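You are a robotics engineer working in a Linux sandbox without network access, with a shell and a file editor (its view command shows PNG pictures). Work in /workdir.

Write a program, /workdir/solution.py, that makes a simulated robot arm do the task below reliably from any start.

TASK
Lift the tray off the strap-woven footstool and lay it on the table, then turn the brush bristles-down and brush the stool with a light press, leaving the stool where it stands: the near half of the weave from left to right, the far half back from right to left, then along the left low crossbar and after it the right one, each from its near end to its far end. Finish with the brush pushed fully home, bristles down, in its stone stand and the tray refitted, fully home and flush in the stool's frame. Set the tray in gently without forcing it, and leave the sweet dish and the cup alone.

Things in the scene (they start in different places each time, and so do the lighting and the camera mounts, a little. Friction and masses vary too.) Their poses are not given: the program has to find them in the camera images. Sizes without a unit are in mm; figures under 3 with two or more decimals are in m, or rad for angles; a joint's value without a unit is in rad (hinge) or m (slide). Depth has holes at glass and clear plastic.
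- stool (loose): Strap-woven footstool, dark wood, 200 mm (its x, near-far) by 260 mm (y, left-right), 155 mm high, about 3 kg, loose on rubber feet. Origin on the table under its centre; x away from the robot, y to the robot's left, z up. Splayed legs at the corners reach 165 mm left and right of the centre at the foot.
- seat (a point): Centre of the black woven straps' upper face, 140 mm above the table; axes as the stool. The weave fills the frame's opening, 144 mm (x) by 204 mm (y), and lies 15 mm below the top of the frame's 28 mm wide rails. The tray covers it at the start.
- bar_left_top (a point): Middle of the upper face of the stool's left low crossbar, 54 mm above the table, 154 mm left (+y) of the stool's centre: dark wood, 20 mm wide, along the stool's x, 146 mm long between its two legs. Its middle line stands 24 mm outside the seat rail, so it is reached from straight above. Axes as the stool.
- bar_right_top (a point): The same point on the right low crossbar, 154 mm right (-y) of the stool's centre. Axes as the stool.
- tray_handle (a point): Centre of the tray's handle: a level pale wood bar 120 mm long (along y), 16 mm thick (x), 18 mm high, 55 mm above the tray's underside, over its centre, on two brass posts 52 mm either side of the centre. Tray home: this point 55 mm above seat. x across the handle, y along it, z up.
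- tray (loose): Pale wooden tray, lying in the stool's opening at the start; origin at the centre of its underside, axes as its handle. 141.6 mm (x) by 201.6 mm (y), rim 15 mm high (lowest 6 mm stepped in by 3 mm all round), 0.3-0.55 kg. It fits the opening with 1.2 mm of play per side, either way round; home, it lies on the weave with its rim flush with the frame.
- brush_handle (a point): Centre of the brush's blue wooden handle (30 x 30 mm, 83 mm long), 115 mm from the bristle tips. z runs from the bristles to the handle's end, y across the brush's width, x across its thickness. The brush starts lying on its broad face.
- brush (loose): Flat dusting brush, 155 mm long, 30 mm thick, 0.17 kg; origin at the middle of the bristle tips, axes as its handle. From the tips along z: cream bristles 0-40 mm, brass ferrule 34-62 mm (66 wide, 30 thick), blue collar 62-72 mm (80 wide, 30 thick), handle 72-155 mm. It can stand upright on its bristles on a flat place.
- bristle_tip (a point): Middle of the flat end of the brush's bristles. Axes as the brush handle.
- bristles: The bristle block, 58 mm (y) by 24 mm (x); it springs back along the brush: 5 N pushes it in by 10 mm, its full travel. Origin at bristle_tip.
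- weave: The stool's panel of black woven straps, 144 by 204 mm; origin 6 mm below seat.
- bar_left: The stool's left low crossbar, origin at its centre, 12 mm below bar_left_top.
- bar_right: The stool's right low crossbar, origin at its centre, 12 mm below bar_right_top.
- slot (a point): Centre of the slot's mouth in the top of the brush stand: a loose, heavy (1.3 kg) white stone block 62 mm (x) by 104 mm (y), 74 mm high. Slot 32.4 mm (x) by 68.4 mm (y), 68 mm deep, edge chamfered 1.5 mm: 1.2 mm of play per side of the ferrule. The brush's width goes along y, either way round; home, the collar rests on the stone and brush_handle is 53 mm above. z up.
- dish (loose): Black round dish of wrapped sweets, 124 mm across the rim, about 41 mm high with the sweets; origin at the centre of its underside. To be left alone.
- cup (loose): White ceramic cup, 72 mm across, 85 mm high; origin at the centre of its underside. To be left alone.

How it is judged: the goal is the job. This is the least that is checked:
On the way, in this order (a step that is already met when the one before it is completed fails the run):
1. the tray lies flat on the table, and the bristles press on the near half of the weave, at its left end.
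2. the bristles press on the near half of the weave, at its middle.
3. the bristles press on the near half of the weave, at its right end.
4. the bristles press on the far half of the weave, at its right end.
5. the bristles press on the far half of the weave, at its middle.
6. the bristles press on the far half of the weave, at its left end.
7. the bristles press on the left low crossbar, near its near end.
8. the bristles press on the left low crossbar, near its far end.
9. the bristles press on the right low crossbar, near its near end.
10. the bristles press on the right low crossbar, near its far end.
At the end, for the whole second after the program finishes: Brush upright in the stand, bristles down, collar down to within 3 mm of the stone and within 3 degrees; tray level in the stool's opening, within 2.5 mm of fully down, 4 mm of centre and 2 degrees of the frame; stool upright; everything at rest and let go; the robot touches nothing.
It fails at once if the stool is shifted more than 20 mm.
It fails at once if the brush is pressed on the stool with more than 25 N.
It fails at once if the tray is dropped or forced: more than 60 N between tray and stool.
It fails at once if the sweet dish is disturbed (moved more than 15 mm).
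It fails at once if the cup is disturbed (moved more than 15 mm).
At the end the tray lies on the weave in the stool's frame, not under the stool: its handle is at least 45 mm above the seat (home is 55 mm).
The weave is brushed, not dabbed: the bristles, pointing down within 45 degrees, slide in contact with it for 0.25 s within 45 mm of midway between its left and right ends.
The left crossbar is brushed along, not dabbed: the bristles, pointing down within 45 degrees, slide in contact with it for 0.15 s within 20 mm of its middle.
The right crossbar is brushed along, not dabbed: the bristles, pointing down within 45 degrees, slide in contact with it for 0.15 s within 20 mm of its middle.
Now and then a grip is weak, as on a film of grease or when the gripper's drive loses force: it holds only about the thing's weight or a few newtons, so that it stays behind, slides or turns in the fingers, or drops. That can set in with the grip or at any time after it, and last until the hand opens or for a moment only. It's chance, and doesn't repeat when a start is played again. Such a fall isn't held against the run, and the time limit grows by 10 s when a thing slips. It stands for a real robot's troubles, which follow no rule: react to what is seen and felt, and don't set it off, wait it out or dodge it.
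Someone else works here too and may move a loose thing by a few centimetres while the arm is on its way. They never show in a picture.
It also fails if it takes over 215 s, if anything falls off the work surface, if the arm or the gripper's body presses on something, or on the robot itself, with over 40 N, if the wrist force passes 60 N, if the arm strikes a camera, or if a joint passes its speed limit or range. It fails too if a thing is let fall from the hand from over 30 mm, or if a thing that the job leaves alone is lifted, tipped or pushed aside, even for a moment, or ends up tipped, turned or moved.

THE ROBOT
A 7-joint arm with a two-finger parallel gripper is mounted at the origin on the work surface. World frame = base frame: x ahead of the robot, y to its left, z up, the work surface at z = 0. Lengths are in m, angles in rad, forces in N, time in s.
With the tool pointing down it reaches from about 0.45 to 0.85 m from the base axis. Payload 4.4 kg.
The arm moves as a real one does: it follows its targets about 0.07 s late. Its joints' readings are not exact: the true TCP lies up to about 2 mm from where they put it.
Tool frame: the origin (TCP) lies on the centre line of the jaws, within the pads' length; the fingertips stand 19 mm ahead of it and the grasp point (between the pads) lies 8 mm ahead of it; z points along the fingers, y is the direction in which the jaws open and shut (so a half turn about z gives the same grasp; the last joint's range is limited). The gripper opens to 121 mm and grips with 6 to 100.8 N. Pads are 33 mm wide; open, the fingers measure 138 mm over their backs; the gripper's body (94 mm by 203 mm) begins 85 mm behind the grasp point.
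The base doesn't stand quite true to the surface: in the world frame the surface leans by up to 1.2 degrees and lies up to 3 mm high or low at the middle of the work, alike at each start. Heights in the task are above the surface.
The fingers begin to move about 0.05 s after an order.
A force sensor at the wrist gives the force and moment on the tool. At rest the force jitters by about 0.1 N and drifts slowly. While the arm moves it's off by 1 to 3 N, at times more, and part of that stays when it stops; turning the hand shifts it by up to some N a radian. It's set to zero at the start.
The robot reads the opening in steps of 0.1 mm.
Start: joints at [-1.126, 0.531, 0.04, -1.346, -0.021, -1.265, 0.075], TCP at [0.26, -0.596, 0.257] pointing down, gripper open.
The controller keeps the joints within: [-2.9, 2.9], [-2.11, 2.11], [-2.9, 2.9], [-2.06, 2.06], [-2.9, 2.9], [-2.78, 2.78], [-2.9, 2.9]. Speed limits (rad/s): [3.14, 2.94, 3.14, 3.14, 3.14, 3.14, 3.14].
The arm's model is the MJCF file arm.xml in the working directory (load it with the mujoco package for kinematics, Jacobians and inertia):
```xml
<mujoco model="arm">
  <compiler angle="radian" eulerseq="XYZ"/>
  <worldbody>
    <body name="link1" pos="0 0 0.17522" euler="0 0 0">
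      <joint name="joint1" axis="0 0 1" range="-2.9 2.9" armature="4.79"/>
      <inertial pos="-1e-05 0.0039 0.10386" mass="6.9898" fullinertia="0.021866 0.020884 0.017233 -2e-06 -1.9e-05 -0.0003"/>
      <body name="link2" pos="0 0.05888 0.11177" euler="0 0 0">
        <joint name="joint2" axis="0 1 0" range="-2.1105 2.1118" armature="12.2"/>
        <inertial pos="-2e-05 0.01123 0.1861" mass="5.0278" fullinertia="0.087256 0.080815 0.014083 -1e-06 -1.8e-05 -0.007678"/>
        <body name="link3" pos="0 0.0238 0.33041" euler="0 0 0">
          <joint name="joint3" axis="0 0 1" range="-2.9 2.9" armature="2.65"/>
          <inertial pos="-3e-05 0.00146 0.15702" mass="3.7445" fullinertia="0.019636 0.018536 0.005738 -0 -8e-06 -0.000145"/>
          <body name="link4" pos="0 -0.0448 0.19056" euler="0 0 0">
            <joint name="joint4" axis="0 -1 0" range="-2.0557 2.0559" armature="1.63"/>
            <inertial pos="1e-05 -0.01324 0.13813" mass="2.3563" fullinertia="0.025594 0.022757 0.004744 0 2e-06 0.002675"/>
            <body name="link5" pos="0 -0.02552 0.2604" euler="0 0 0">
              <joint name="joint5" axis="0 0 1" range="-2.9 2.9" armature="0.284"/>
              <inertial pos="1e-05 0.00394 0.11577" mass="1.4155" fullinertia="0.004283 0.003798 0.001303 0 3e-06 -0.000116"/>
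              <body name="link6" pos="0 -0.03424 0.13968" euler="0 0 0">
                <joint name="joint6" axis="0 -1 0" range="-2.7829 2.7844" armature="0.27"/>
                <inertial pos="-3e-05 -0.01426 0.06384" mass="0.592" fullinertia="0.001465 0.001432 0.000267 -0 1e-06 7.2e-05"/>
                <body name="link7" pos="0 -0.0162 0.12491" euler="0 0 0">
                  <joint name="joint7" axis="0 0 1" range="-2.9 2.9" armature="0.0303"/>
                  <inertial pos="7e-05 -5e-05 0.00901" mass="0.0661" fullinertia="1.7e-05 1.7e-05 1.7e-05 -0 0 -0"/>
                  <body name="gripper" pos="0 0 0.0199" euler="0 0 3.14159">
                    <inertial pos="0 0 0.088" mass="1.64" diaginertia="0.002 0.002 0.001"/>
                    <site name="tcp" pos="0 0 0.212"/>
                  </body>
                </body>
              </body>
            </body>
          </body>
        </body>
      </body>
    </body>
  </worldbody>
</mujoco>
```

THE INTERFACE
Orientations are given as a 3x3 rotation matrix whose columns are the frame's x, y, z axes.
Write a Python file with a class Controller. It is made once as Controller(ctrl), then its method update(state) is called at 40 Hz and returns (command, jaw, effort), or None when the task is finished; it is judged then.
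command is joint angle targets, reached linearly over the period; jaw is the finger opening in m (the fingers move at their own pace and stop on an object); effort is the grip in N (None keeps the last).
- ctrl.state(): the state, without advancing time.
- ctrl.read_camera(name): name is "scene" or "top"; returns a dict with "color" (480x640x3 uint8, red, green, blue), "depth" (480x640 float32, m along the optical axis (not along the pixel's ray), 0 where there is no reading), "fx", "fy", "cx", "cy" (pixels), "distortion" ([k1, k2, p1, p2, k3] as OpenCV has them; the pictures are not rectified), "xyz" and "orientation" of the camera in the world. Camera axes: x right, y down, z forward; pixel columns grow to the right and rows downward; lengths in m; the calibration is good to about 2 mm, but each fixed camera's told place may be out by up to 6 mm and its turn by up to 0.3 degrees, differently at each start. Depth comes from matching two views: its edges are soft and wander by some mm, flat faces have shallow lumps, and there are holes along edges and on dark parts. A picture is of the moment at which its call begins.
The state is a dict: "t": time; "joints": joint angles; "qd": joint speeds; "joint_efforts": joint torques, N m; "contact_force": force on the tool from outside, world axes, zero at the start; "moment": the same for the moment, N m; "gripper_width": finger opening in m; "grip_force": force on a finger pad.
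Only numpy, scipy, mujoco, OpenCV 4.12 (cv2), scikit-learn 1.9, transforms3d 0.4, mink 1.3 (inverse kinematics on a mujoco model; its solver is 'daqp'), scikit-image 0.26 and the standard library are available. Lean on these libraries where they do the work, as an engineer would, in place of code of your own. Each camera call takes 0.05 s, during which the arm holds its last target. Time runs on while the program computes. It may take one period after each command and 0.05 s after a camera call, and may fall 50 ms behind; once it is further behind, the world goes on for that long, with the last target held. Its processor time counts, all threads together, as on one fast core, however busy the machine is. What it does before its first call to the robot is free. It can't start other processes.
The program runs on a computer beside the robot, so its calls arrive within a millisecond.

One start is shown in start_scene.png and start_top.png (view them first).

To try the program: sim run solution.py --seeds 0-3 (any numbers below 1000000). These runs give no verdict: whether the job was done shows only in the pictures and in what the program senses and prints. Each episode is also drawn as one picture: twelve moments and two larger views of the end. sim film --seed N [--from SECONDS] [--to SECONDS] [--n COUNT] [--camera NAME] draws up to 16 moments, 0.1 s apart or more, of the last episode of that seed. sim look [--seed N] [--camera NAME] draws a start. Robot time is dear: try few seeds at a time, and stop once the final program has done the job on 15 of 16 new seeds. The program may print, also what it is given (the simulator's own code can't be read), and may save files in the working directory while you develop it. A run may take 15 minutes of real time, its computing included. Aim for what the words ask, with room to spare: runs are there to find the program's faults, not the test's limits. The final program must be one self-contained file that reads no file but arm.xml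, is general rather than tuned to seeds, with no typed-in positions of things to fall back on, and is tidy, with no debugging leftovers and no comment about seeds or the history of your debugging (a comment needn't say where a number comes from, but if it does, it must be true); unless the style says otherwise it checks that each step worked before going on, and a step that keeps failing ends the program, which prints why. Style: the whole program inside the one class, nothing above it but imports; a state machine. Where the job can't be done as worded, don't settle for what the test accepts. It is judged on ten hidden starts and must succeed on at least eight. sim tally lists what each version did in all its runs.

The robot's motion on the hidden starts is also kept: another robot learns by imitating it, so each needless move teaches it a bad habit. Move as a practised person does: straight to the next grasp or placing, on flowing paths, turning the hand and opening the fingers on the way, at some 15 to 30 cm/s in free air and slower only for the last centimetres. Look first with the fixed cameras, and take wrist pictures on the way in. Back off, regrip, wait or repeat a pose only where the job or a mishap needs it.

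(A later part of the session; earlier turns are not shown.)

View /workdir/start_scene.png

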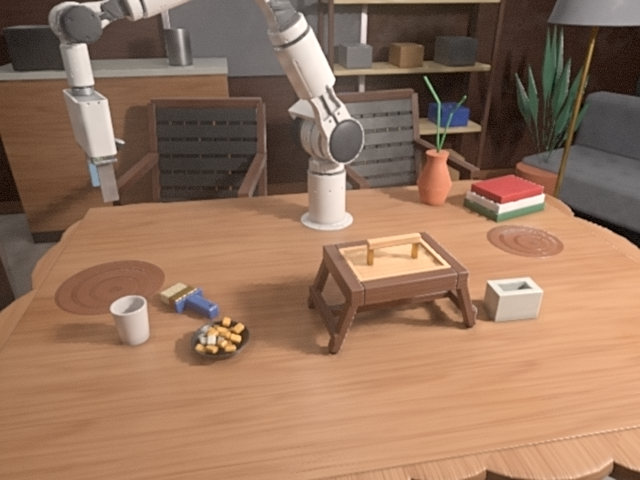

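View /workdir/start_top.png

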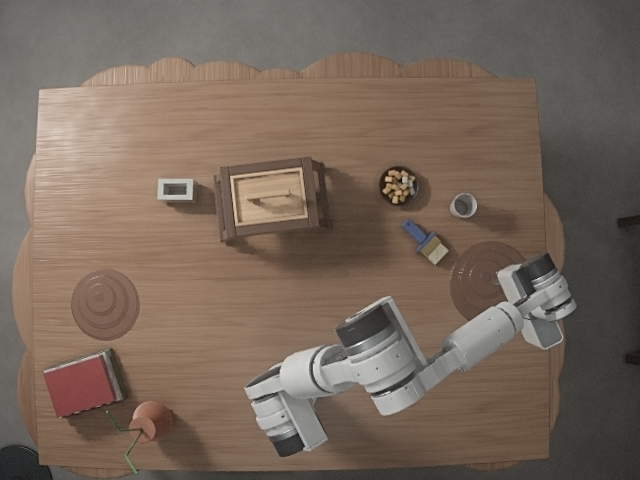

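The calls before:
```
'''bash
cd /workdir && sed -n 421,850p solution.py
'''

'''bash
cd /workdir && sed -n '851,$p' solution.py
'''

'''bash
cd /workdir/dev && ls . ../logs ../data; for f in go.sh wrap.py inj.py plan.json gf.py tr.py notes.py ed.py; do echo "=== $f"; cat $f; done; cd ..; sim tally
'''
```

```text
            yield from self.release()
            raise self.Mishap("set it back to grip it again")

    def release(self, opening=OPEN):
        self.pose[self.held] = self.aim() @ self.grip
        self.held = None
        yield from self.open_to(opening)

    def open_to(self, opening):
        self.jaw = opening
        for _ in range(40):
            if self.sensed["gripper_width"] > 0.75 * opening - 0.002:
                return
            yield
        raise self.Mishap("the fingers do not open")

    def withdraw(self, distance):
        yield from self.go(self.raised(self.aim(), distance), 0.15, lead=0.3)

    def approach(self, over, name):
        """Carries the held thing to a pose above `name`, looking at both on the way in."""
        expected = self.pose[name]
        hover = yield from self.hand_pose_for(over)
        yield from self.travel(hover, lead=0.28)
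        view = yield from self.look_on_the_way(self.raised(hover, -0.026))
        yield from self.check_grip(view)
        if self.next_job() != self.state:
            raise self.Mishap(f"the {self.held} needs a fresh grip")
        yield from self.follow(view, name)
        moved = self.pose[name] @ np.linalg.inv(expected)
        hover = self.placing(self.raised(moved @ over, -0.026))
        distance, angle = self.gap(hover, self.aim())
        if distance > 0.005 or angle > 0.06:
            yield from self.travel(hover, lead=0.15, margin=0.01)

    def drag(self, target, speed, unloaded):
        """Slides the bristles to a pose. Their drag, a moment on the wrist, shows that they touch."""
        axis = np.cross((0, 0, 1), (target - self.aim())[:3, 3])
        leg, elapsed = self.start(target, speed), 0.0
        while len(leg) * self.PERIOD > 0.1:
            elapsed += self.PERIOD
            drag = (self.wrench(8) - unloaded)[3:] @ axis / np.linalg.norm(axis)
            if elapsed > 0.55 and len(leg) * self.PERIOD > 0.3 and drag < 0.05:
                raise self.Mishap("the bristles do not press on the stool")
            if self.weak:
                raise self.Mishap("the grip is too weak to brush with")
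            yield

    def insert(self, seat, stages, shoulder, force):
        """Lowers the held thing home. Its close-fitting part meets the opening `shoulder` above."""
        home = self.placing(seat)
        for _ in range(3):
            landed = yield from self.lower(home, stages, force)
            short = self.hand()[2, 3] - home[2, 3]
            if not landed or short < 0.004:    # if it slid in the fingers instead, the next look tells
                return
            if short > shoulder + 0.003:
                break
            yield from self.go(self.raised(self.hand(), 0.002), 0.02, ramp=0.1)
            yield from self.centre_by_touch()
            home = self.raised(self.aim(), home[2, 3] - self.aim()[2, 3])
        self.slipped = True    # it may sit askew in the fingers
        raise self.Mishap(f"the {self.held} does not go home")

    def lower(self, place, stages, force):
        """Descends onto a place in stages of (height, speed), giving way sideways.

        Tells whether it was stopped by an upward push of `force`.
        """
        unloaded = self.wrench(8)
        self.start(self.raised(place, self.aim()[2, 3] - place[2, 3]), 0.04, ramp=0.15)
        for height, speed in stages:
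            drop = self.aim()[2, 3] - place[2, 3] - height
            if drop <= 0:
                continue
            leg = self.start(self.raised(self.aim(), -drop), speed, ramp=0.15)
            while len(leg) > 6:
                load = (self.wrench(2) - unloaded)[:3]
                if load[2] > force:
                    self.halt()
                    self.goal[2, 3] = self.tcp(self.sensed["joints"])[2, 3]
                    return True
                self.give_way(load * (1, 1, 0))
                yield
        return False

    def centre_by_touch(self):
        """Feels for the opening's four walls, moves to the middle and turns square to them."""
        levers = []
        for axis, unit in enumerate(np.eye(3)[:2]):
            middle, walls = self.aim(), []
            for side in (1, -1):
                yield from self.pause(0.15)
                unloaded, push = self.wrench(3), 0.0
                self.start(middle @ self.frame(side * 0.011 * unit), 0.012, ramp=0.1)
                while self.legs and push < 2.5:
                    yield
                    load = self.wrench(2) - unloaded
                    push = -side * load[:3] @ self.goal[:3, axis]
                self.halt()
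                levers.append(load[5] / max(push, 2.5))
                walls.append((np.linalg.inv(middle) @ self.hand())[axis, 3])
                back = walls[0] - 0.005 if side > 0 else np.mean(walls)
                yield from self.go(middle @ self.frame(back * unit), 0.03, ramp=0.1)
        # A thing that is askew meets the walls with its corners, which twists the wrist.
        corner = self.models[self.held].boxes[:, 1].max()
        turn = 0.0009 * np.clip(np.mean(levers) / corner, -1, 1) / corner
        yield from self.go(self.aim() @ self.frame(rotvec=turn * self.aim()[2, :3]), 0.03, ramp=0.15)

    def give_way(self, load):
        size = np.linalg.norm(load)
        if size > 1.5:
            self.goal[:3, 3] += load / size * min(0.0005 * (size - 1.5), 0.01) * self.PERIOD

    def wrench(self, periods):
        return np.mean(list(self.wrenches)[-periods:], axis=0)

    # ------------------------------------------------------------------ places

    def home(self, name):
        if name == "tray":
            return self.raised(self.pose["stool"], self.SEAT)
        return self.raised(self.pose["stand"], self.STONE - self.COLLAR)

    def is_home(self, name):
        if name == self.held or name not in self.pose:
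            return False
        offset = np.linalg.inv(self.home(name)) @ self.pose[name]
        return (np.linalg.norm(offset[:2, 3]) < 0.006 and abs(offset[2, 3]) < 0.004
                and self.tilt(offset) < 0.06 and abs(offset[1, 0]) < 0.06)

    def tray_on_table(self):
        return abs(self.pose["tray"][2, 3]) < 0.004 and self.tilt(self.pose["tray"]) < 0.04

    def gripped_from_end(self, grip):
        return grip[2, 2] < -0.96 and abs(grip[1, 1]) > 0.9

    def placing(self, pose):
        """The hand pose that puts the held thing at a pose, the way round it is now heading."""
        if (self.aim() @ self.grip)[:3, 1] @ pose[:3, 1] < 0:
            pose = pose @ self.frame(rotvec=(0, 0, np.pi))
        return pose @ np.linalg.inv(self.grip)

    def free_spot(self):
        """Chooses the nearest clear place for the tray that the scene camera can see."""
        heights = self.height_map(ignore="tray", spread=0.035)
        stool, steps = self.pose["stool"], np.arange(-0.45, 0.46, 0.015)
        outline = self.models["tray"].edges[::6]
        for offset in sorted(itertools.product(steps, steps), key=lambda step: np.hypot(*step)):
            spot = stool @ self.frame((*offset, 0))
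            if (np.hypot(*offset) > 0.2 and 0.5 < np.hypot(*spot[:2, 3]) < 0.82
                    and self.gap(spot, self.pose["brush"])[0] > 0.3
                    and self.heights_at(heights, self.apply(spot, outline)).max() == 0
                    and not self.hidden(self.scene_camera, "stool", stool, self.apply(spot, outline)).any()):
                return spot
        raise self.Mishap("there is no free place for the tray")

    def grasp(self, name, axis, side, lean):
        """A tool pose in the thing's frame, with the jaws along one of the thing's axes."""
        pose = self.frame(self.HANDLES[name].point)
        jaws, fingers = side * np.eye(3)[axis], np.array([0, 0, -1])
        pose[:3, :3] = np.c_[np.cross(jaws, fingers), jaws, fingers]
        return pose @ self.frame(rotvec=(0, lean, 0)) @ self.frame((0, 0, -self.GRASP_POINT))

    def end_grasp(self, brush, hand):
        """The grasp of the brush from its handle's end that the hand turns least for."""
        return min((self.grasp("brush", 1, side, 0) for side in (1, -1)),
                   key=lambda grasp: self.gap(brush @ grasp, hand)[1])

    def plan_grasp(self, name):
        """The most upright grasp that is clear of other things and within reach."""
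        thing, handle, options = self.pose[name], self.HANDLES[name], []
        leans = np.radians(range(-handle.lean, handle.lean + 1, 10))
        for axis, side, lean in itertools.product(handle.axes, (1, -1), leans):
            grasp = self.grasp(name, axis, side, lean)
            tilt = np.pi - self.tilt(thing @ grasp)
            turn = self.gap(thing @ grasp, self.aim())[1]
            if tilt < 1.15:
                options.append((tilt ** 2 + 0.8 * lean ** 2 + 0.03 * turn + 0.1 * (axis != handle.axes[0]),
                                tilt, grasp))
        heights, points = self.height_map(ignore=name), self.hand_points(self.OPEN)
        margins = np.where(points[:, 2] > -0.07, 0.004, 0.01)
        for _, tilt, grasp in sorted(options, key=lambda option: option[0]):
            back = max(0, self.lift_needed(heights, thing @ grasp, points, margins)) / np.cos(tilt)
            grasp = grasp @ self.frame((0, 0, -back))
            hover = self.raised(thing @ grasp, self.HOVER)
            if back > 0.014 or max(self.lift_needed(heights, pose, points, margins - 0.001)
                                   for pose in (thing @ grasp, hover)) > 0:
                continue
            joints = self.roll_out(self.command.q, self.aim(), hover, thing @ grasp)
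            yield
            if joints is None:
                continue
            grip = np.linalg.inv(grasp)
            if name == "tray" or self.gripped_from_end(grip):
                return grasp
            if (yield from self.plan_standing(joints, thing @ grasp, grip)) is not None:
                return grasp
        raise self.Mishap(f"the {name}'s handle cannot be reached")

    def plan_standing(self, joints, hand, grip):
        """A pose in which to stand the brush and take it anew, as near and as little turned as may be."""
        heights, points = self.height_map(ignore="brush"), self.hand_points(self.OPEN)
        width = (hand @ grip)[:3, 1]
        heading = np.arctan2(-width[0], width[1])
        for spot in self.standing_spots(self.apply(hand @ grip, self.HANDLES["brush"].point)):
            for turn in sorted(range(-150, 181, 30), key=abs):
                upright = self.frame(spot, (0, 0, heading + np.radians(turn)))
                place = upright @ np.linalg.inv(grip)
                wrist = self.apply(self.base @ place, (0, 0, -self.WRIST))
                if (0.5 < np.linalg.norm(wrist - self.SHOULDER) < 0.9
                        and self.lift_needed(heights, place, points, 0.015) <= 0):
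                    regrip = upright @ self.end_grasp(upright, place)
                    if self.roll_out(joints, hand, place, regrip) is not None:
                        return upright
                    yield
        return None

    def standing_spots(self, near):
        """A few flat places with room around them, in the scene camera's view, nearest first."""
        steps = np.arange(-0.3, 0.31, 0.05)
        spots = self.lattice(x=steps + near[0], y=steps + near[1])[:, :3, 3]
        reach = np.hypot(*spots[:, :2].T)
        spots = spots[(reach > 0.5) & (reach < 0.8) & (spots[:, 0] > 0.25)]
        spots = spots[self.heights_at(self.height_map(ignore="brush", spread=0.045), spots) == 0]
        for name in ("stool", "stand"):
            spots = spots[~self.hidden(self.scene_camera, name, self.pose[name], spots + (0, 0, 0.05))]
        spots = sorted(spots, key=lambda spot: np.linalg.norm(spot - near))
        spots = spots[:1] + spots[4:13:8] + [self.home("tray")[:3, 3]] * bool(self.tray_on_table())
        return sorted(spots, key=lambda spot: np.linalg.norm((spot - near)[:2]))

    def hand_pose_for(self, pose):
        """The hand pose that puts the held thing at a pose, the easier way round."""
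        options = []
        for half_turn in (0, np.pi):
            hand = pose @ self.frame(rotvec=(0, 0, half_turn)) @ np.linalg.inv(self.grip)
            options.append((self.gap(hand, self.aim())[1], hand))
        options.sort(key=lambda option: option[0])
        if options[0][0] < 0.5:
            return options[0][1]
        costs = []
        for turn, hand in options:
            joints = self.roll_out(self.command.q, self.aim(), hand)
            costs.append(np.inf if joints is None else turn + 0.6 * abs(joints[6]))
            yield
        if min(costs) == np.inf:
            raise self.Mishap(f"the place for the {self.held} is out of reach")
        return options[np.argmin(costs)][1]

    # ------------------------------------------------------------------ obstacles

    def cells(self, points):
        index = np.clip((points[..., :2] - self.CORNER) / self.CELL, 0, np.subtract(self.CELLS, 1)).astype(int)
        return index[..., 0], index[..., 1]

    def heights_at(self, heights, points):
        return heights[self.cells(points)]

    def map_clutter(self, views):
        """Maps what stands on the table besides the known things: the dish, the cup, ornaments."""
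        self.clutter[:] = 0
        for view in views:
            points = self.unexplained(view, list(self.pose))
            points = points[(points[:, 2] < 0.15) & (np.hypot(*points[:, :2].T) < 1.0)]
            points = points[DBSCAN(0.012, min_samples=7).fit_predict(points) >= 0]
            np.maximum.at(self.clutter, self.cells(points), points[:, 2] + 0.005)
        self.clutter = cv2.dilate(self.clutter, np.ones((3, 3)))

    def unexplained(self, view, names):
        """Points above the table that belong to none of the named things."""
        points = self.cloud(view)[0]
        points = points[(points[:, 2] > 0.018) & (points[:, 2] < 0.25) & (points[:, 0] > 0.1)]
        for name in names:
            local = self.apply(np.linalg.inv(self.pose[name]), points)
            points = points[self.box_distance(self.bulks[name].boxes, local).min(1) > 0.02]
        return points

    def height_map(self, ignore, spread=CELL):
        heights = self.clutter.copy()
        for name, pose in self.pose.items():
            if name not in (ignore, self.held, "hand"):
                points = self.apply(pose, np.vstack([self.bulks[name].edges, self.bulks[name].faces]))
                np.maximum.at(heights, self.cells(points), points[:, 2].astype(np.float32))
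        return cv2.dilate(heights, np.ones((2 * round(spread / self.CELL) + 1,) * 2))

    def hand_points(self, opening):
        hand = self.opened(self.bulks["hand"], opening)
        return np.vstack([hand.edges, hand.faces])

    def lift_needed(self, heights, pose, points, margin):
        points = self.apply(pose, points)
        return (self.heights_at(heights, points) + margin - points[:, 2]).max()

    # ------------------------------------------------------------------ motion

    def tcp(self, joints):
        self.scratch.update(np.array(joints))
        return self.scratch.get_transform_frame_to_world("tcp", "site").as_matrix()

    def hand(self):
        return np.linalg.inv(self.base) @ self.tcp(self.sensed["joints"])

    def aim(self):
        return np.linalg.inv(self.base) @ self.goal

    def travel(self, target, lead=0.0, margin=0.03):
        """Moves through free air on the shortest of a family of arches that clears everything."""
        start, heights = self.aim(), self.height_map(ignore=None, spread=0.015)
        points = self.hand_points(self.HANDLES[self.held].width if self.held else self.jaw)
        if self.held:
            points = np.vstack([points, self.apply(self.grip, self.bulks[self.held].edges[::3])])
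        along = (1 - np.cos(np.linspace(0, np.pi, 25))) / 2
        lift = np.array([self.lift_needed(heights, self.between(start, target, s), points, margin) for s in along])
        lift -= np.maximum(max(lift[0], 0) * (1 - along) ** 4, max(lift[-1], 0) * along ** 4)
        distance, best = self.gap(start, target)[0], (np.inf, None)
        for rise, fall in itertools.product((0.35, 0.6, 1, 2), repeat=2):
            shape = along ** rise * (1 - along) ** fall
            scale = max(0, (lift[2:-2] / shape[2:-2]).max())
            climb = along * (target[2, 3] - start[2, 3]) + scale * shape
            length = np.hypot(np.diff(along) * distance, np.diff(climb)).sum()
            if length < best[0]:
                best = (length, (scale, rise, fall))
        yield from self.go(target, self.FAST, ramp=0.5, lead=lead, arch=best[1])

    def go(self, target, speed, ramp=0.3, lead=0.0, arch=(0, 1, 1)):
        """Moves to a pose, handing over to what follows `lead` seconds before arriving."""
        leg = self.start(target, speed, ramp, arch)
        while len(leg) * self.PERIOD > lead:
            yield

    def start(self, target, speed, ramp=0.3, arch=(0, 1, 1)):
        """Adds a move. It is kept as the shift and turn still to go in each coming period."""
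        target = self.base @ target
        shift = target[:3, 3] - self.goal[:3, 3]
        turn = Rotation.from_matrix(target[:3, :3] @ self.goal[:3, :3].T).as_rotvec()
        along = (1 - np.cos(np.linspace(0, np.pi, 120))) / 2
        path = np.outer(1 - along, np.r_[shift, turn])
        path[:, 2] -= arch[0] * along ** arch[1] * (1 - along) ** arch[2]
        steps = np.diff(path, axis=0)
        times = np.r_[0, np.maximum(np.linalg.norm(steps[:, :3], axis=1) / speed,
                                    np.linalg.norm(steps[:, 3:], axis=1) / self.SPIN).cumsum()]
        clock = np.linspace(0, times[-1], int(np.ceil(times[-1] / self.PERIOD)) + 2)[1:]
        ticks = np.column_stack([np.interp(clock, times, column) for column in path.T])
        window = np.hanning(round(ramp / self.PERIOD) + 2)[1:-1]
        ticks = np.vstack([np.tile(path[0], (len(window) - 1, 1)), ticks, np.zeros((len(window) - 1, 6))])
        leg = deque(np.column_stack([np.convolve(column, window / window.sum(), "valid") for column in ticks.T]))
        leg.appendleft(path[0])
        self.legs.append(leg)
        self.goal = target
        return leg

    def setpoint(self):
        pose = self.goal.copy()
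        for leg in reversed(self.legs):
            pose[:3, 3] -= leg[0][:3]
            pose[:3, :3] = cv2.Rodrigues(-leg[0][3:])[0] @ pose[:3, :3]
        return pose

    def halt(self):
        self.goal, self.legs, self.stalled = self.tcp(self.command.q), [], 0

    def pause(self, seconds):
        for _ in range(round(seconds / self.PERIOD)):
            yield

    def next_joints(self):
        """Advances the moves by one period, or waits for the joints where they fall behind."""
        if not self.stalled:
            for leg in self.legs:
                leg.popleft()
            self.legs = [leg for leg in self.legs if leg]
        error = self.solve(self.command, self.setpoint(), self.PERIOD / 2)
        self.stalled = self.stalled + 1 if error > 0.004 else 0
        return self.command.q.copy()

    def solve(self, configuration, pose, step):
        """Two steps of inverse kinematics towards a pose; returns the error that is left."""
        self.tcp_task.set_target(mink.SE3.from_matrix(pose))
        for _ in range(2):
            velocity = mink.solve_ik(configuration, [self.tcp_task, self.elbow_task], step, "daqp",
                                     damping=1e-5, limits=self.limits)
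            configuration.integrate_inplace(velocity, step)
        return np.linalg.norm(self.tcp_task.compute_error(configuration) * (1, 1, 1, 0.2, 0.2, 0.2))

    def roll_out(self, joints, *poses):
        """The joints after moving through poses, or None if that comes near the arm's limits."""
        self.scratch.update(joints.copy())
        for start, end in zip(poses, poses[1:]):
            distance, angle = self.gap(start, end)
            for s in np.linspace(0, 1, 2 + int(max(distance / 0.08, angle / 0.2)))[1:]:
                error = self.solve(self.scratch, self.base @ self.between(start, end, s), 0.15)
                q = abs(self.scratch.q)
                if error > 0.005 or not 0.2 < q[3] < 2.02 or q[4] > 2.7 or q[5] > 2.1 or q[6] > 2.75:
                    return None
        return self.scratch.q.copy()

    # ------------------------------------------------------------------ keeping track of things

    def look_on_the_way(self, target):
        """Looks while creeping to a pose, once the move before has died away."""
        self.start(target, self.CREEP)
        while len(self.legs) > 1:
            yield
        yield
        return (yield from self.look())

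    def look(self):
        """Takes a scene picture and ties the arm's frame to the hand as it is seen there."""
        state = self.ctrl.state()
        view = self.picture("scene")
        self.models["hand"] = self.opened(self.shut_hand, state["gripper_width"])
        tcp, stool = self.tcp(state["joints"]), self.base @ self.pose["stool"]
        felt = (self.felt_base is not None and np.linalg.norm((tcp - stool)[:2, 3]) < 0.19
                and abs(tcp[:3, 1] @ stool[:3, 0]) > 0.9)
        if felt:
            self.base = self.felt_base
        expected = self.pose["hand"] = np.linalg.inv(self.base) @ tcp
        if self.held:
            self.pose[self.held] = expected @ self.grip
        seen, quality = self.refine([view], "hand", expected, (0.005, 1e-5 if felt else 0.005, 0.005) + (1e-5,) * 3)
        if quality > self.SEEN and self.tilt(expected) > 2.4:    # seen from below it fits badly
            self.pose["hand"] = self.frame((seen - expected)[:3, 3]) @ expected
            self.base = self.base @ self.frame((expected - seen)[:3, 3])
        yield
        return view

    def sight_line(self, pose):
        line = (pose - self.scene_camera.pose)[:3, 3]
        return line / np.linalg.norm(line)
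```

```text
    def check_grip(self, view):
        """Measures how the held thing sits in the fingers, and notes whether it has slipped."""
        name, hand, play = self.held, self.pose["hand"], self.HANDLES[self.held].play
        believed, jaws = hand @ self.grip, abs(self.grip[1, :3]) > 0.7
        sliding = np.r_[np.where(jaws, 1e-5, 0.01), (1e-5,) * 3]
        turning = sliding + np.r_[0, 0, 0, 0.1 * jaws]
        seen, quality = self.refine([view], name, believed, sliding)
        fits = [self.refine([view], name, believed, turning)]
        yield
        if max(quality, fits[0][1]) < self.SEEN + 0.08:
            pivot, slides = hand @ self.frame((0, 0, self.GRASP_POINT)), np.arange(-0.032, 0.033, 0.008)
            moves = self.lattice(x=slides, z=slides, ry=np.radians(range(-132, 133, 6)))
            guesses = pivot @ moves @ np.linalg.inv(pivot) @ believed
            fits += [self.refine([view], name, guess, turning, (6, 4, 3, 2, 2))
                     for guess in guesses[np.argsort(-self.score([view], name, guesses))[:4]]]
        turned, turned_quality = max(fits, key=lambda fit: fit[1])
        if turned_quality > quality + (0.05 if self.gap(turned, believed)[1] > play else 0.15):
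            seen, quality = turned, turned_quality
        if quality < self.SEEN:
            raise self.Mishap(f"the {name} is not seen in the hand")
        distance, angle = self.gap(seen, believed)
        if distance > 0.009 or angle > play:
            self.report(f"the {name} has moved in the fingers")
            self.grip_weight, self.slipped = 0.0, True
        weight = 1.0 if abs(hand[:3, 1] @ self.sight_line(hand)) > 0.6 else 0.2
        self.grip_weight = weight + self.grip_weight * (weight < 1 or distance < 0.0035)
        self.pose[name] = self.between(believed, seen, weight / self.grip_weight)
        self.grip = np.linalg.inv(hand) @ self.pose[name]
        yield
        if name == "tray" and self.tilt(self.pose[name]) < 0.05:
            seen = self.refine([view], name, self.pose[name], (0.01, 0.01, 0.01, 1e-5, 1e-5, 0.02), (3, 2, 2))[0]
            self.twists.append(np.clip((np.linalg.inv(self.pose[name]) @ seen)[1, 0], -0.012, 0.012))

    def follow(self, view, name, noise=0.003):
        """Measures anew a thing that rests on the table and may have been pushed along it."""
        before = dict(self.pose)
        old = before[name]
        moving = [name] + [rider for rider, holder in self.HOLDERS.items() if holder == name and self.is_home(rider)]
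        steps = np.arange(-0.06, 0.061, 0.01)
        moves = self.lattice(x=steps, y=steps, rz=np.radians((-16, -8, 0, 8, 16)))
        centre = self.frame(self.apply(old, self.models[name].boxes.mean((0, 2))))
        guesses = np.concatenate([old[None], centre @ moves @ np.linalg.inv(centre) @ old])
        scores = self.score([view], name, guesses)
        pose = guesses[scores.argmax()] if scores.max() > scores[0] + 0.06 else old
        for reaches in ((7, 6, 5, 4), (4, 3, 2, 2)):
            yield
            pose, quality = self.refine([view], name, pose, self.resting(pose), reaches)
            self.pose.update({thing: pose @ np.linalg.inv(old) @ before[thing] for thing in moving})
        if moving == ["stool", "tray"]:    # the pale tray shows the opening's heading best
            leeway = (1e-5, 0.002, 0.002, 1e-5, 1e-5, 0.02)
            tray = self.refine([view], "tray", self.home("tray"), leeway, (3, 2, 2))[0]
            pose = self.pose["stool"] = self.raised(tray, -tray[2, 3])
            self.pose["tray"] = self.home("tray")
        distance, angle = self.gap(old, pose)
        if quality < self.SEEN or distance < noise and angle < 0.015:
            self.pose = before
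        if quality < self.SEEN:
            raise self.Mishap(f"the {name} is not where it was")

    def follow_loose(self, view, name):
        """Measures anew the tray or the brush, wherever it rests."""
        if self.is_home(name):
            yield from self.follow(view, self.HOLDERS[name])
        elif (np.allclose(self.flattened(name, self.pose[name]), self.pose[name], atol=0.002)
              and self.in_sight(view, name, self.pose[name], self.models[name].edges).mean() > 0.2):
            yield from self.follow(view, name)
        else:
            yield from self.find([view, self.picture("top")], name)

    def take_stock(self):
        views = [(yield from self.look()), self.picture("top")]
        for name, holder in self.HOLDERS.items():
            yield from self.follow(views[0], holder)
            yield from self.find(views, name)

    def confirm_home(self, view, name):
        yield from self.follow(view, self.HOLDERS[name])
        self.pose[name], quality = self.refine([view], name, self.home(name), (1e-3, 1e-3, 0.01, 0.05, 0.05, 0.02))
        if quality < self.SEEN or not self.is_home(name):
            raise self.Mishap(f"the {name} is not home")
        yield

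    def find(self, views, name):
        """Finds the tray or the brush in any attitude, as after a fall."""
        last = self.pose.pop(name, None)
        turns = np.radians(range(0, 360, 15))
        if name == "brush":
            spots = [spot for view in views for spot in self.clumps(view, 0.0, 0.32, blue=True)]
            attitudes = self.lattice(rz=turns, ry=np.radians(range(0, 136, 15)))
            attitudes = (attitudes[:, None] @ self.lattice(rz=turns[:12:2])).reshape(-1, 4, 4)
            guesses = [self.frame(spot - (0, 0, 0.008)) @ attitudes @ self.frame((0, 0, -0.1)) for spot in spots]
        else:
            steps = np.arange(-0.12, 0.121, 0.012)
            level = self.frame((*last[:2, 3], 0), (0, 0, np.arctan2(last[1, 0], last[0, 0])))
            guesses = [level @ self.lattice(x=steps, y=steps, z=(0, self.SEAT + 0.01), rz=np.radians(range(-36, 37, 12)))]
            points = np.vstack([self.unexplained(view, self.pose) for view in views])
            points = points[self.heights_at(self.clutter, points) == 0]
            points = points[np.linalg.norm(points[:, :2] - last[:2, 3], axis=1) < 0.25]
            if len(points):
                leans = np.radians(range(-75, 76, 15))
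                guesses.append(self.frame(np.median(points, axis=0)) @ self.lattice(rx=leans, ry=leans, rz=turns[:12]))
        if last is not None:
            self.pose[name] = last
            guesses.append(np.array([last, self.home(name)]))
        if not guesses:
            raise self.Mishap(f"the {name} is not to be seen")
        guesses, fits = np.concatenate(guesses), []
        nudges = self.lattice(x=(-0.008, 0, 0.008), y=(-0.008, 0, 0.008), z=(-0.008, 0, 0.008))
        for guess in guesses[np.argsort(-self.score(views, name, guesses, 0.02))[:6]]:
            guess = (guess @ nudges)[self.score(views, name, guess @ nudges).argmax()]
            fits.append(self.refine(views, name, guess, self.FREE, (6, 4, 4, 3, 2))[0])
        pose = fits[self.score(views, name, np.array(fits)).argmax()]
        pose, quality = self.refine(views, name, pose, self.FREE, (3, 2, 2))
        if quality < self.SEEN:
            raise self.Mishap(f"the {name} is not to be seen")
        flat = self.flattened(name, pose)
        if self.gap(flat, pose)[0] < 0.025:
            flat, flat_quality = self.refine(views, name, flat, self.resting(flat), (5, 4, 3, 2, 2))
            if flat_quality > quality - 0.06:
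                pose = flat
        self.pose[name] = pose
        yield

    def flattened(self, name, pose):
        """The nearest pose in which a thing rests squarely on the table or on the weave."""
        axis = np.argmax(abs(pose[2, :3]))
        up = pose[:3, axis] * np.sign(pose[2, axis])
        centre = self.frame(self.apply(pose, self.models[name].boxes.mean((0, 2))))
        turn = Rotation.align_vectors((0, 0, 1), up)[0].as_rotvec()
        flat = centre @ self.frame(rotvec=turn) @ np.linalg.inv(centre) @ pose
        bottom = self.apply(flat, self.models[name].edges)[:, 2].min()
        floor = self.SEAT if bottom > self.SEAT / 2 else 0.0
        return self.raised(flat, floor - bottom - (self.SAG if name == "brush" and axis == 2 else 0))

    def resting(self, pose):
        """Leeway of a thing that can only slide and turn on a level surface."""
        up = abs(pose[2, :3]) > 0.7
        return np.r_[np.where(up, 1e-5, 0.02), np.where(up, 0.2, 1e-5)]

    def search(self, view, name, spots):
        """The upright pose near one of the spots that fits best, its x axis away from the robot."""
        if not spots:
            raise self.Mishap(f"the {name} is not to be seen")
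        steps = np.arange(-0.016, 0.017, 0.008)
        moves = self.lattice(x=steps, y=steps, rz=np.radians(range(-84, 90, 12)))
        guesses = np.concatenate([self.frame((*spot[:2], 0)) @ moves for spot in spots])
        return guesses[self.score([view], name, guesses).argmax()]

    # ------------------------------------------------------------------ pictures

    def picture(self, camera):
        raw = self.ctrl.read_camera(camera)
        lens = np.array([[raw["fx"], 0, raw["cx"]], [0, raw["fy"], raw["cy"]], [0, 0, 1]])
        if camera not in self.rectifiers:
            self.rectifiers[camera] = cv2.initUndistortRectifyMap(
                lens, np.array(raw["distortion"]), None, lens, raw["depth"].shape[::-1], cv2.CV_32FC1)
        colour = cv2.remap(raw["color"], *self.rectifiers[camera], cv2.INTER_LINEAR).astype(np.float32)
        told = self.frame(raw["xyz"])
        told[:3, :3] = raw["orientation"]
        return SimpleNamespace(
            camera=camera, pose=self.levellers[camera] @ told, focal=lens.diagonal()[:2], centre=lens[:2, 2],
            colour=colour, blue=colour[..., 2] > 1.2 * colour[..., 0] + 6, warm=colour[..., 2] < 0.7 * colour[..., 0],
            depth=cv2.remap(raw["depth"], *self.rectifiers[camera], cv2.INTER_NEAREST))

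    def move_camera(self, view, correction):
        self.levellers[view.camera] = correction @ self.levellers[view.camera]
        view.pose = correction @ view.pose

    def cloud(self, view, stride=2):
        rows, cols = np.multiply(np.nonzero(view.depth[::stride, ::stride]), stride)
        rays = np.c_[(np.c_[cols, rows] - view.centre) / view.focal, np.ones(len(rows))]
        return self.apply(view.pose, rays * view.depth[rows, cols, None]), view.blue[rows, cols]

    def fit_table(self, view):
        points = self.cloud(view, 3)[0]
        points = points[(points[:, 0] > 0.3) & (np.hypot(*points[:, :2].T) < 0.9) & (abs(points[:, 1]) < 0.5)]
        basis, plane = np.c_[points[:, :2], np.ones(len(points))], np.zeros(3)
        for band in (0.03, 0.015, 0.01, 0.01):
            flat = abs(points[:, 2] - basis @ plane) < band
            plane = np.linalg.lstsq(basis[flat], points[flat, 2], rcond=None)[0]
        return self.frame((0, 0, plane[2]), (plane[1], -plane[0], 0))

    def clumps(self, view, low, high, blue=False):
        """Centres of the clumps of points between two heights, within the arm's reach."""
        points, is_blue = self.cloud(view)
        radius = np.hypot(*points[:, :2].T)
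        points = points[(points[:, 2] > low) & (points[:, 2] < high) & (points[:, 0] > 0.15)
                        & (radius > 0.3) & (radius < 0.95) & (is_blue == blue)]
        if not len(points):
            return []
        labels = DBSCAN(0.015, min_samples=5).fit_predict(points)
        return [points[labels == label].mean(0) for label in range(labels.max() + 1)
                if np.sum(labels == label) >= 15]

    @staticmethod
    def project(view, points):
        """Pixel coordinates of points in the camera's frame, and their index into a picture."""
        pixels = points[..., :2] / points[..., 2:] * view.focal + view.centre
        index = np.clip(pixels + 0.5, 0, np.subtract(view.depth.shape[::-1], 1)).astype(int)
        return pixels, (index[..., 1], index[..., 0])

    # ------------------------------------------------------------------ model fitting

    def make_model(self, boxes_mm, step=0.008):
        """Samples the outer edges and faces of a union of boxes."""
        boxes = np.reshape(boxes_mm, (-1, 3, 2)) / 1000

        def spread(limits, pitch, inset):
            inset = min(inset, np.ptp(limits) / 2)
            return np.linspace(limits[0] + inset, limits[1] - inset, int((np.ptp(limits) - 2 * inset) / pitch) + 1)

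        edges, faces = [], []
        for number, box in enumerate(boxes):
            for axis, unit in enumerate(np.eye(3)):
                parts = [([spread(box[k], step / 2, 0.003) if k == axis else box[k] for k in range(3)], unit, edges)]
                for side, sign in enumerate((-1, 1)):
                    sheet = [[box[k, side]] if k == axis else spread(box[k], step, 0.006) for k in range(3)]
                    parts.append((sheet, sign * unit, faces))
                for grid, direction, samples in parts:
                    points = np.array(list(itertools.product(*grid)))
                    outside = (self.box_distance(np.delete(boxes, number, 0), points) > 2e-4).all(1)
                    samples += [(*point, *direction, number) for point in points[outside]]
        edges, faces = np.array(edges), np.array(faces)
        edge_box, face_box = edges[:, 6].astype(int), faces[:, 6].astype(int)
        outward = np.sign(edges[:, :3] - boxes.mean(2)[edge_box]) * (1 - edges[:, 3:6])
        share = np.bincount(face_box)[face_box] ** -0.5    # small parts tell the most
        probes = np.random.default_rng(0).choice(len(faces), min(len(faces), 160), False, share / share.sum())
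        return SimpleNamespace(boxes=boxes, edges=edges[:, :3], outward=outward, edge_box=edge_box,
                               faces=faces[:, :3], normals=faces[:, 3:6], face_box=face_box, probes=probes,
                               blue=np.zeros(len(faces), bool), bevel=0.0, true_edges=True, true_faces=True)

    @staticmethod
    def opened(hand, opening):
        """The model of the hand with its fingers apart."""
        hand = SimpleNamespace(**vars(hand))
        shifts = np.zeros((len(hand.boxes), 3))
        shifts[:2, 1] = opening / 2, -opening / 2
        hand.boxes = hand.boxes + shifts[:, :, None]
        hand.edges = hand.edges + shifts[hand.edge_box]
        hand.faces = hand.faces + shifts[hand.face_box]
        return hand

    @staticmethod
    def box_distance(boxes, points):
        """Distance of each point from each box along the worst axis; negative inside."""
        points = points[:, None]
        return np.maximum(boxes[:, :, 0] - points, points - boxes[:, :, 1]).max(2)

    def hidden(self, view, name, pose, points, skin=0.006):
        """Which points a thing at a pose hides from the camera."""
        inverse, boxes = np.linalg.inv(pose), self.models[name].boxes
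        start = self.apply(inverse, points).T[:, :, None]
        ray = self.apply(inverse, view.pose[:3, 3])[:, None, None] - start + 1e-9
        low = (boxes[:, :, 0].T[:, None] + 1e-4 - start) / ray
        high = (boxes[:, :, 1].T[:, None] - 1e-4 - start) / ray
        enter, leave = np.minimum(low, high).max(0), np.maximum(low, high).min(0)
        return ((enter < leave) & (leave > skin)).any(1)

    def in_sight(self, view, name, pose, points):
        points = self.apply(pose, points)
        seen = self.apply(np.linalg.inv(view.pose), points)
        depth = view.depth[self.project(view, seen)[1]]
        clear = ((depth == 0) | (depth > seen[:, 2] - 0.03)) & ~self.hidden(view, name, pose, points, 0.001)
        for other, place in self.pose.items():
            if other != name and self.gap(place, pose)[0] < 0.3:
                clear[clear] = ~self.hidden(view, other, place, points[clear])
        return clear

    def distinct(self, view, model, pose):
        """Edges that do not border a face seen so obliquely that its two edges blur together."""
        rays = self.apply(np.linalg.inv(pose), view.pose[:3, 3]) - model.edges
        ranges = np.linalg.norm(rays, axis=1, keepdims=True)
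        facing = model.outward * rays / ranges
        sizes = np.ptp(model.boxes, axis=2)[model.edge_box] * abs(model.outward)
        pixels = facing * (sizes.sum(1, keepdims=True) - sizes) * view.focal.mean() / ranges
        return ~((facing < 0.25) & (pixels > 1) & (pixels < 4.5)).any(1)

    @staticmethod
    def miscoloured(view, index, blue):
        """Blue parts may look grey in shade, but never warm; other parts never look blue."""
        return np.where(blue, view.warm[index], view.blue[index])

    def score(self, views, name, poses, tolerance=0.012):
        """How well each pose explains the depth: seeing through a face counts against it."""
        model, total = self.models[name], 0
        for view in views:
            local = np.linalg.inv(view.pose) @ poses
            turn = local[:, :3, :3].transpose(0, 2, 1)
            points = model.faces[model.probes] @ turn + local[:, None, :3, 3]
            facing = (turn @ local[:, :3, 3:])[..., 0] @ model.normals[model.probes].T < -0.15 * points[..., 2]
            index = self.project(view, points)[1]
            depth = view.depth[index]
            gap = (depth - points[..., 2]) / tolerance
            value = np.maximum(1 - gap ** 2, np.where(gap > 0, -1.5, 0))
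            value = np.where(self.miscoloured(view, index, model.blue[model.probes]), np.minimum(value, 0), value)
            total = total + (value * facing * (depth > 0)).sum(1) / facing.sum(1)
        return total / len(views)

    def refine(self, views, name, guess, leeway, reaches=(5, 3, 2, 2)):
        """Gauss-Newton fit to depth and colour edges; returns the pose and the share that agrees.

        Edges are sought within `reaches` pixels. They get a range of their own, the seventh
        unknown, so that rounded corners do not pass for distance.
        """
        model, pose, slack = self.models[name], guess, 0.0
        prior = np.diag(np.r_[leeway, 0.02] ** -2.0)
        masks = [(self.in_sight(view, name, pose, model.edges) & self.distinct(view, model, pose) & model.true_edges,
                  self.in_sight(view, name, pose, model.faces) & model.true_faces) for view in views]
        if sum(edges.sum() for edges, _ in masks) < 40:
            return guess, 0.0
        for reach in reaches:
            terms = []
            for view, (edges, faces) in zip(views, masks):
                local = np.linalg.inv(view.pose) @ pose
                terms.append(self.face_terms(view, local, model.faces[faces], model.normals[faces], model.blue[faces]))
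                if edges.any():
                    points = (model.edges - model.bevel * model.outward)[edges]
                    terms.append(self.edge_terms(view, local, points, model.outward[edges] == 0, reach, slack))
            rows, errors, agree = (np.concatenate(part) for part in zip(*terms))
            drift = np.linalg.inv(guess) @ pose
            drift = np.r_[drift[:3, 3], cv2.Rodrigues(drift[:3, :3])[0].ravel(), slack]
            step = np.linalg.solve(rows.T @ rows + prior, rows.T @ errors - prior @ drift)
            pose, slack = pose @ self.frame(step[:3], step[3:6]), slack + step[6]
        return pose, agree.mean()

    def face_terms(self, view, local, points, normals, blue):
        seen = self.apply(local, points)
        index = self.project(view, seen)[1]
        depth = view.depth[index]
        slant = np.sum(normals @ local[:3, :3].T * seen, axis=1) / seen[:, 2]
        use = (depth > 0) & (slant < -0.25)
        points, normals, slant, gap = points[use], normals[use], slant[use], (depth - seen[:, 2])[use]
        noise = 0.003 * np.maximum(seen[use, 2], 0.8)
        weight = 1 / (3 * noise * np.hypot(1, gap / (2 * noise)) * np.hypot(1, 0.4 / slant))
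        weight *= abs(gap) < 0.03
        rows = np.c_[normals, np.cross(points, normals), np.zeros(len(gap))] / slant[:, None]
        return rows * weight[:, None], gap * weight, (abs(gap) < 2.5 * noise) & ~self.miscoloured(view, index, blue)[use]

    def edge_terms(self, view, local, points, tangents, reach, slack):
        sight = local[:3, 3] / np.linalg.norm(local[:3, 3])
        seen = self.apply(local, points) + slack * sight
        across = np.cross(seen, tangents @ local[:3, :3].T)
        length = np.linalg.norm(across, axis=1) / np.linalg.norm(seen, axis=1)    # foreshortening
        across /= np.linalg.norm(across[:, :2], axis=1, keepdims=True)
        offsets = np.arange(-reach - 1, reach + 1.01, 0.5)
        pixels = self.project(view, seen)[0]
        lines = (pixels[:, None] + offsets[:, None] * across[:, None, :2]).astype(np.float32)
        profile = cv2.remap(view.colour, lines[..., 0], lines[..., 1], cv2.INTER_LINEAR)
        slope = np.linalg.norm(profile[:, 2:] - profile[:, :-2], axis=2)
        peaks = (slope[:, 1:-1] >= slope[:, :-2]) & (slope[:, 1:-1] > slope[:, 2:])
        merit = peaks * slope[:, 1:-1] * np.exp(-(offsets[2:-2] / reach) ** 2)
        best, each = merit.argmax(1), np.arange(len(points))
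        before, peak, after = (slope[each, best + k] for k in range(3))
        found = merit[each, best] > 5
        shift = found * (offsets[2:-2][best] + 0.25 * (before - after) / np.minimum(before - 2 * peak + after, -1e-3))
        agree = found & (abs(shift) < 1)
        if reach <= 3:    # once close, an edge in the picture belongs to the nearest edge of the model
            nearest = KDTree(pixels).query(pixels + shift[:, None] * across[:, :2])[1]
            rival = np.sum((pixels[nearest] - pixels) * across[:, :2], axis=1)
            found &= abs(shift) <= abs(shift - rival) + 0.2
        weight = found * length * np.minimum(peak / 25, 1) / np.hypot(1, shift / (0.5 * reach))
        gain = across * view.focal.mean() / seen[:, 2:]
        turned = gain @ local[:3, :3]
        rows = np.c_[turned, np.cross(points, turned), gain @ sight]
        return rows * weight[:, None], shift * weight, agree

    # ------------------------------------------------------------------ poses

    @staticmethod
    def frame(xyz=(0, 0, 0), rotvec=(0, 0, 0)):
        pose = np.eye(4)
        pose[:3, :3], pose[:3, 3] = cv2.Rodrigues(np.array(rotvec, float))[0], xyz
        return pose

    @staticmethod
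    def lattice(x=(0,), y=(0,), z=(0,), rz=(0,), ry=(0,), rx=(0,)):
        """All poses that combine the given shifts and turns."""
        grid = np.stack(np.meshgrid(x, y, z, rz, ry, rx), axis=-1).reshape(-1, 6)
        poses = np.tile(np.eye(4), (len(grid), 1, 1))
        poses[:, :3, :3], poses[:, :3, 3] = Rotation.from_euler("ZYX", grid[:, 3:]).as_matrix(), grid[:, :3]
        return poses

    @staticmethod
    def apply(pose, points):
        return np.asarray(points) @ pose[:3, :3].T + pose[:3, 3]

    @staticmethod
    def tilt(pose):
        return np.arccos(np.clip(pose[2, 2], -1, 1))

    @staticmethod
    def gap(first, second):
        """Distance and angle between two poses."""
        cosine = (np.sum(first[:3, :3] * second[:3, :3]) - 1) / 2
        return np.linalg.norm(first[:3, 3] - second[:3, 3]), np.arccos(np.clip(cosine, -1, 1))

    def raised(self, pose, height):
        return self.frame((0, 0, height)) @ pose

    def between(self, first, second, share):
        turn = cv2.Rodrigues(second[:3, :3] @ first[:3, :3].T)[0].ravel()
        pose = self.frame(rotvec=share * turn) @ first
        pose[:3, 3] = first[:3, 3] + share * (second[:3, 3] - first[:3, 3])
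        return pose
```

```text
.:
a.png
b.png
cap.py
dbg.py
ed.py
ex.pkl
explore.py
fr.py
gf.py
go.sh
inj.py
notes.py
o10.py
o11.py
o12.py
o13.py
o14.py
o2.py
o3.py
o4.py
o5.py
o6.py
o7.py
o8.py
o9.py
off.py
out.txt
plan.json
probe.py
scene.png
t1.py
t2.py
t3.py
top.png
tr.py
u.py
v.py
v2.py
v3.py
vis.py
wrap.py

../data:
c0.pkl
c1.pkl
c10.pkl
c11.pkl
c2.pkl
c3.pkl
c4.pkl
c5.pkl
c6.pkl
c7.pkl
c8.pkl
c9.pkl

../logs:
r0.pkl
r1.pkl
r2.pkl
r3.pkl
r4.pkl
r5.pkl
r6.pkl
r7.pkl
r8.pkl
=== go.sh
cd /workdir; cat solution.py dev/wrap.py $2 > dev/dbg.py; sim run dev/dbg.py --seeds $1 | tee dev/out.txt
python - <<'P'
import re,os
for s,p in re.findall(r'seed (\d+): .*?(/workdir/logs/r\d+\.pkl)',open('/workdir/dev/out.txt').read(),re.S):
    if os.path.exists(p): os.rename(p,f'/workdir/logs/r{s}.pkl')
P
=== wrap.py


import pickle, time, os
_Base = Controller
class Controller(_Base):
    def __init__(s, ctrl):
        class Spy:
            def state(_): return ctrl.state()
            def read_camera(_, n):
                st = ctrl.state(); r = ctrl.read_camera(n)
                s.frames.append(dict(n=n, st=st, raw=r, state=s.state, pose=dict(s.pose), base=s.base.copy(), held=s.held, grip=s.grip, lev=dict(s.levellers), clutter=s.clutter))
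                return r
        super().__init__(Spy()); s.frames = []; s.log = []; s.notes = []; s.last = None
        s.path = '/workdir/logs/r%d.pkl' % (time.time_ns() // 1000 % 100000 + int.from_bytes(os.urandom(1)) * 100000); print(s.path)
    def refine(s, views, name, guess, leeway, *a):
        p, q = super().refine(views, name, guess, leeway, *a)
        s.notes.append('%.2f %s fit %s d=%s a=%.1f q=%.2f' % (s.sensed['t'], s.state, name, np.round((p - guess)[:3, 3] * 1e3, 1), np.degrees(s.gap(p, guess)[1]), q))
        return p, q
    def lower(s, floor, *a, **k):
        r = yield from super().lower(floor, *a, **k)
        s.notes.append('%.2f %s LOWER %s off floor %s' % (s.sensed['t'], s.state, r, np.round((s.hand() - floor)[:3, 3] * 1e3, 1)))
        return r
    def close_on(s, *a):
        g = s.goal.copy()
        yield from super().close_on(*a)
        s.notes.append('%.2f %s CLOSED w=%.1f shift %s' % (s.sensed['t'], s.state, s.sensed['gripper_width'] * 1e3, np.round((s.goal - g)[:3, 3] * 1e3, 1)))
    def check_grip(s,v):
        yield from super().check_grip(v)
        s.notes.append('      grip %s tilt %.1f'%(np.round(s.grip[:3,3]*1e3,1),np.degrees(s.tilt(s.grip))))
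    def release(s,*a):
        s.notes.append('      twists %s'%np.round(np.degrees(s.twists),2)); yield from super().release(*a)
    def centre_by_touch(s):
        g=s.aim(); yield from super().centre_by_touch()
        s.notes.append('%.2f %s PROBED %s'%(s.sensed['t'],s.state,np.round((s.aim()-g)[:3,3]*1e3,1)))
    def inject(s, st): pass
    def update(s, st):
        t = time.process_time()
        try:
            s.inject(st)
            r = super().update(st)
        except Exception:
            s.dump(); raise
        if s.state != s.last: s.notes.append('%.2f ===== %s' % (st['t'], s.state)); s.last = s.state
        s.log.append(dict(st, state=s.state, hand=s.hand(), cmd=None if r is None else r[0], cpu=time.process_time() - t, stalled=s.stalled))
        if r is None: s.dump()
        elif len(s.log) % 200 == 0: pickle.dump((s.log, [], s.notes), open(s.path, 'wb'))
        return r
    def dump(s): pickle.dump((s.log, s.frames, s.notes), open(s.path, 'wb'))
=== inj.py
_B3=Controller
import json
class Controller(_B3):
    # dev only: a fault chosen by the stool's place, so that each seed gets its own
    plan=None;t0=None;done=False;until=None
    def update(s,st):
        r=super().update(st)
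        if s.plan is None and 'stool' in s.pose:
            P=json.load(open('/workdir/dev/plan.json'));p=s.pose['stool'][:2,3]*1e3
            s.plan=min(P,key=lambda a:np.hypot(a['at'][0]-p[0],a['at'][1]-p[1]))['faults'];print(s.plan)
        if r is None or not s.plan: return r
        state,stroke,delay,kind=s.plan[0]
        if s.t0 is None and s.state==state and s.strokes_done==stroke: s.t0=st['t']
        if s.t0 is not None and st['t']>s.t0+delay:
            if kind=='drop':
                if st['t']<s.t0+delay+.25: return r[0],max(st['gripper_width'],0)+.002 if st['t']<s.t0+delay+.1 else st['gripper_width'],r[2]
                print('injected drop',st['t']);s.plan.pop(0);s.t0=None
            else:
                if r[1]<.01: return r[0],r[1],6.
                print('weak ended',st['t']);s.plan.pop(0);s.t0=None
        return r
=== plan.json
[{"at":[541,-17],"faults":[["stand_brush",0,0.9,"drop"]]},
 {"at":[549,43],"faults":[["sweep",0,4.0,"weak"],["sweep",1,1.2,"drop"]]},
 {"at":[539,47.5],"faults":[["lay_tray",0,0.2,"drop"],["fit_tray",3,0.5,"drop"]]}]
=== gf.py
import pickle,sys,itertools
for r in sys.argv[1:]:
    L=pickle.load(open(f'/workdir/logs/r{r}.pkl','rb'))[0]
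    o=[]
    for k,g in itertools.groupby(L,lambda s:round(s['grip_force']/8)*8):
        g=list(g)
        if len(g)>5 and k>0:o.append('%.1f-%.1f:%d(%.1f)'%(g[0]['t'],g[-1]['t'],g[len(g)//2]['grip_force'],g[-1]['gripper_width']*1e3))
    print(r,*o)
=== tr.py
import pickle,sys,numpy as np
np.set_printoptions(precision=1,suppress=True,linewidth=200)
L=pickle.load(open(f'/workdir/logs/r{sys.argv[1]}.pkl','rb'))[0]
for a in sys.argv[2:]:
  t0,t1,k=map(float,a.split(','))
  for s in [s for s in L if t0<=s['t']<=t1][::int(k)]:
    print('%.2f'%s['t'],s['state'][:7],s['hand'][:3,3]*1e3,'F',s['contact_force'],'M',s['moment']*100,'w%.1f g%.0f'%(s['gripper_width']*1e3,s['grip_force']))
  print()
=== notes.py
import pickle,sys
print('\n'.join(n for n in pickle.load(open(f'/workdir/logs/r{sys.argv[1]}.pkl','rb'))[2] if 'survey fit' not in n))
=== ed.py
class Ed:
    def __init__(s): s.s=open('/workdir/solution.py').read()
    def rep(s,a,b):
        assert s.s.count(a)==1,(s.s.count(a),a)
        s.s=s.s.replace(a,b)
    def fn(s,name,new):
        import re
        i=s.s.index('    def %s('%name); m=re.compile(r'\n\n    (def |@|# ---)').search(s.s,i)
        j=m.start()+1 if m else len(s.s)
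        s.s=s.s[:i]+(new.strip('\n')+'\n' if new.strip() else '')+s.s[j+(0 if new.strip() else 1):]
    def save(s): open('/workdir/solution.py','w').write(s.s)
version 1, dev/cap.py: 12 runs, on seeds 0-11; peak wrist force 0 N, highest fall 0 mm, largest shift of a thing to be left alone 0 mm
version 2, dev/explore.py: 1 runs, on seeds 0; peak wrist force 1 N, highest fall 0 mm, largest shift of a thing to be left alone 0 mm
version 3, dev/dbg.py: 1 runs, on seeds 0; peak wrist force 14 N, highest fall 0 mm, largest shift of a thing to be left alone 0 mm
version 4, dev/dbg.py: 2 runs, on seeds 1-2; peak wrist force 12 N, highest fall 0 mm, largest shift of a thing to be left alone 0 mm
version 5, dev/dbg.py: 4 runs, on seeds 2-5; peak wrist force 15 N, highest fall 0 mm, largest shift of a thing to be left alone 0 mm
version 6, dev/dbg.py: 3 runs, on seeds 6-8; peak wrist force 26 N, highest fall 107 mm, largest shift of a thing to be left alone 0 mm
version 7, dev/dbg.py: 3 runs, on seeds 6-8; peak wrist force 12 N, highest fall 88 mm, largest shift of a thing to be left alone 0 mm
The program as it stands hasn't run.
```

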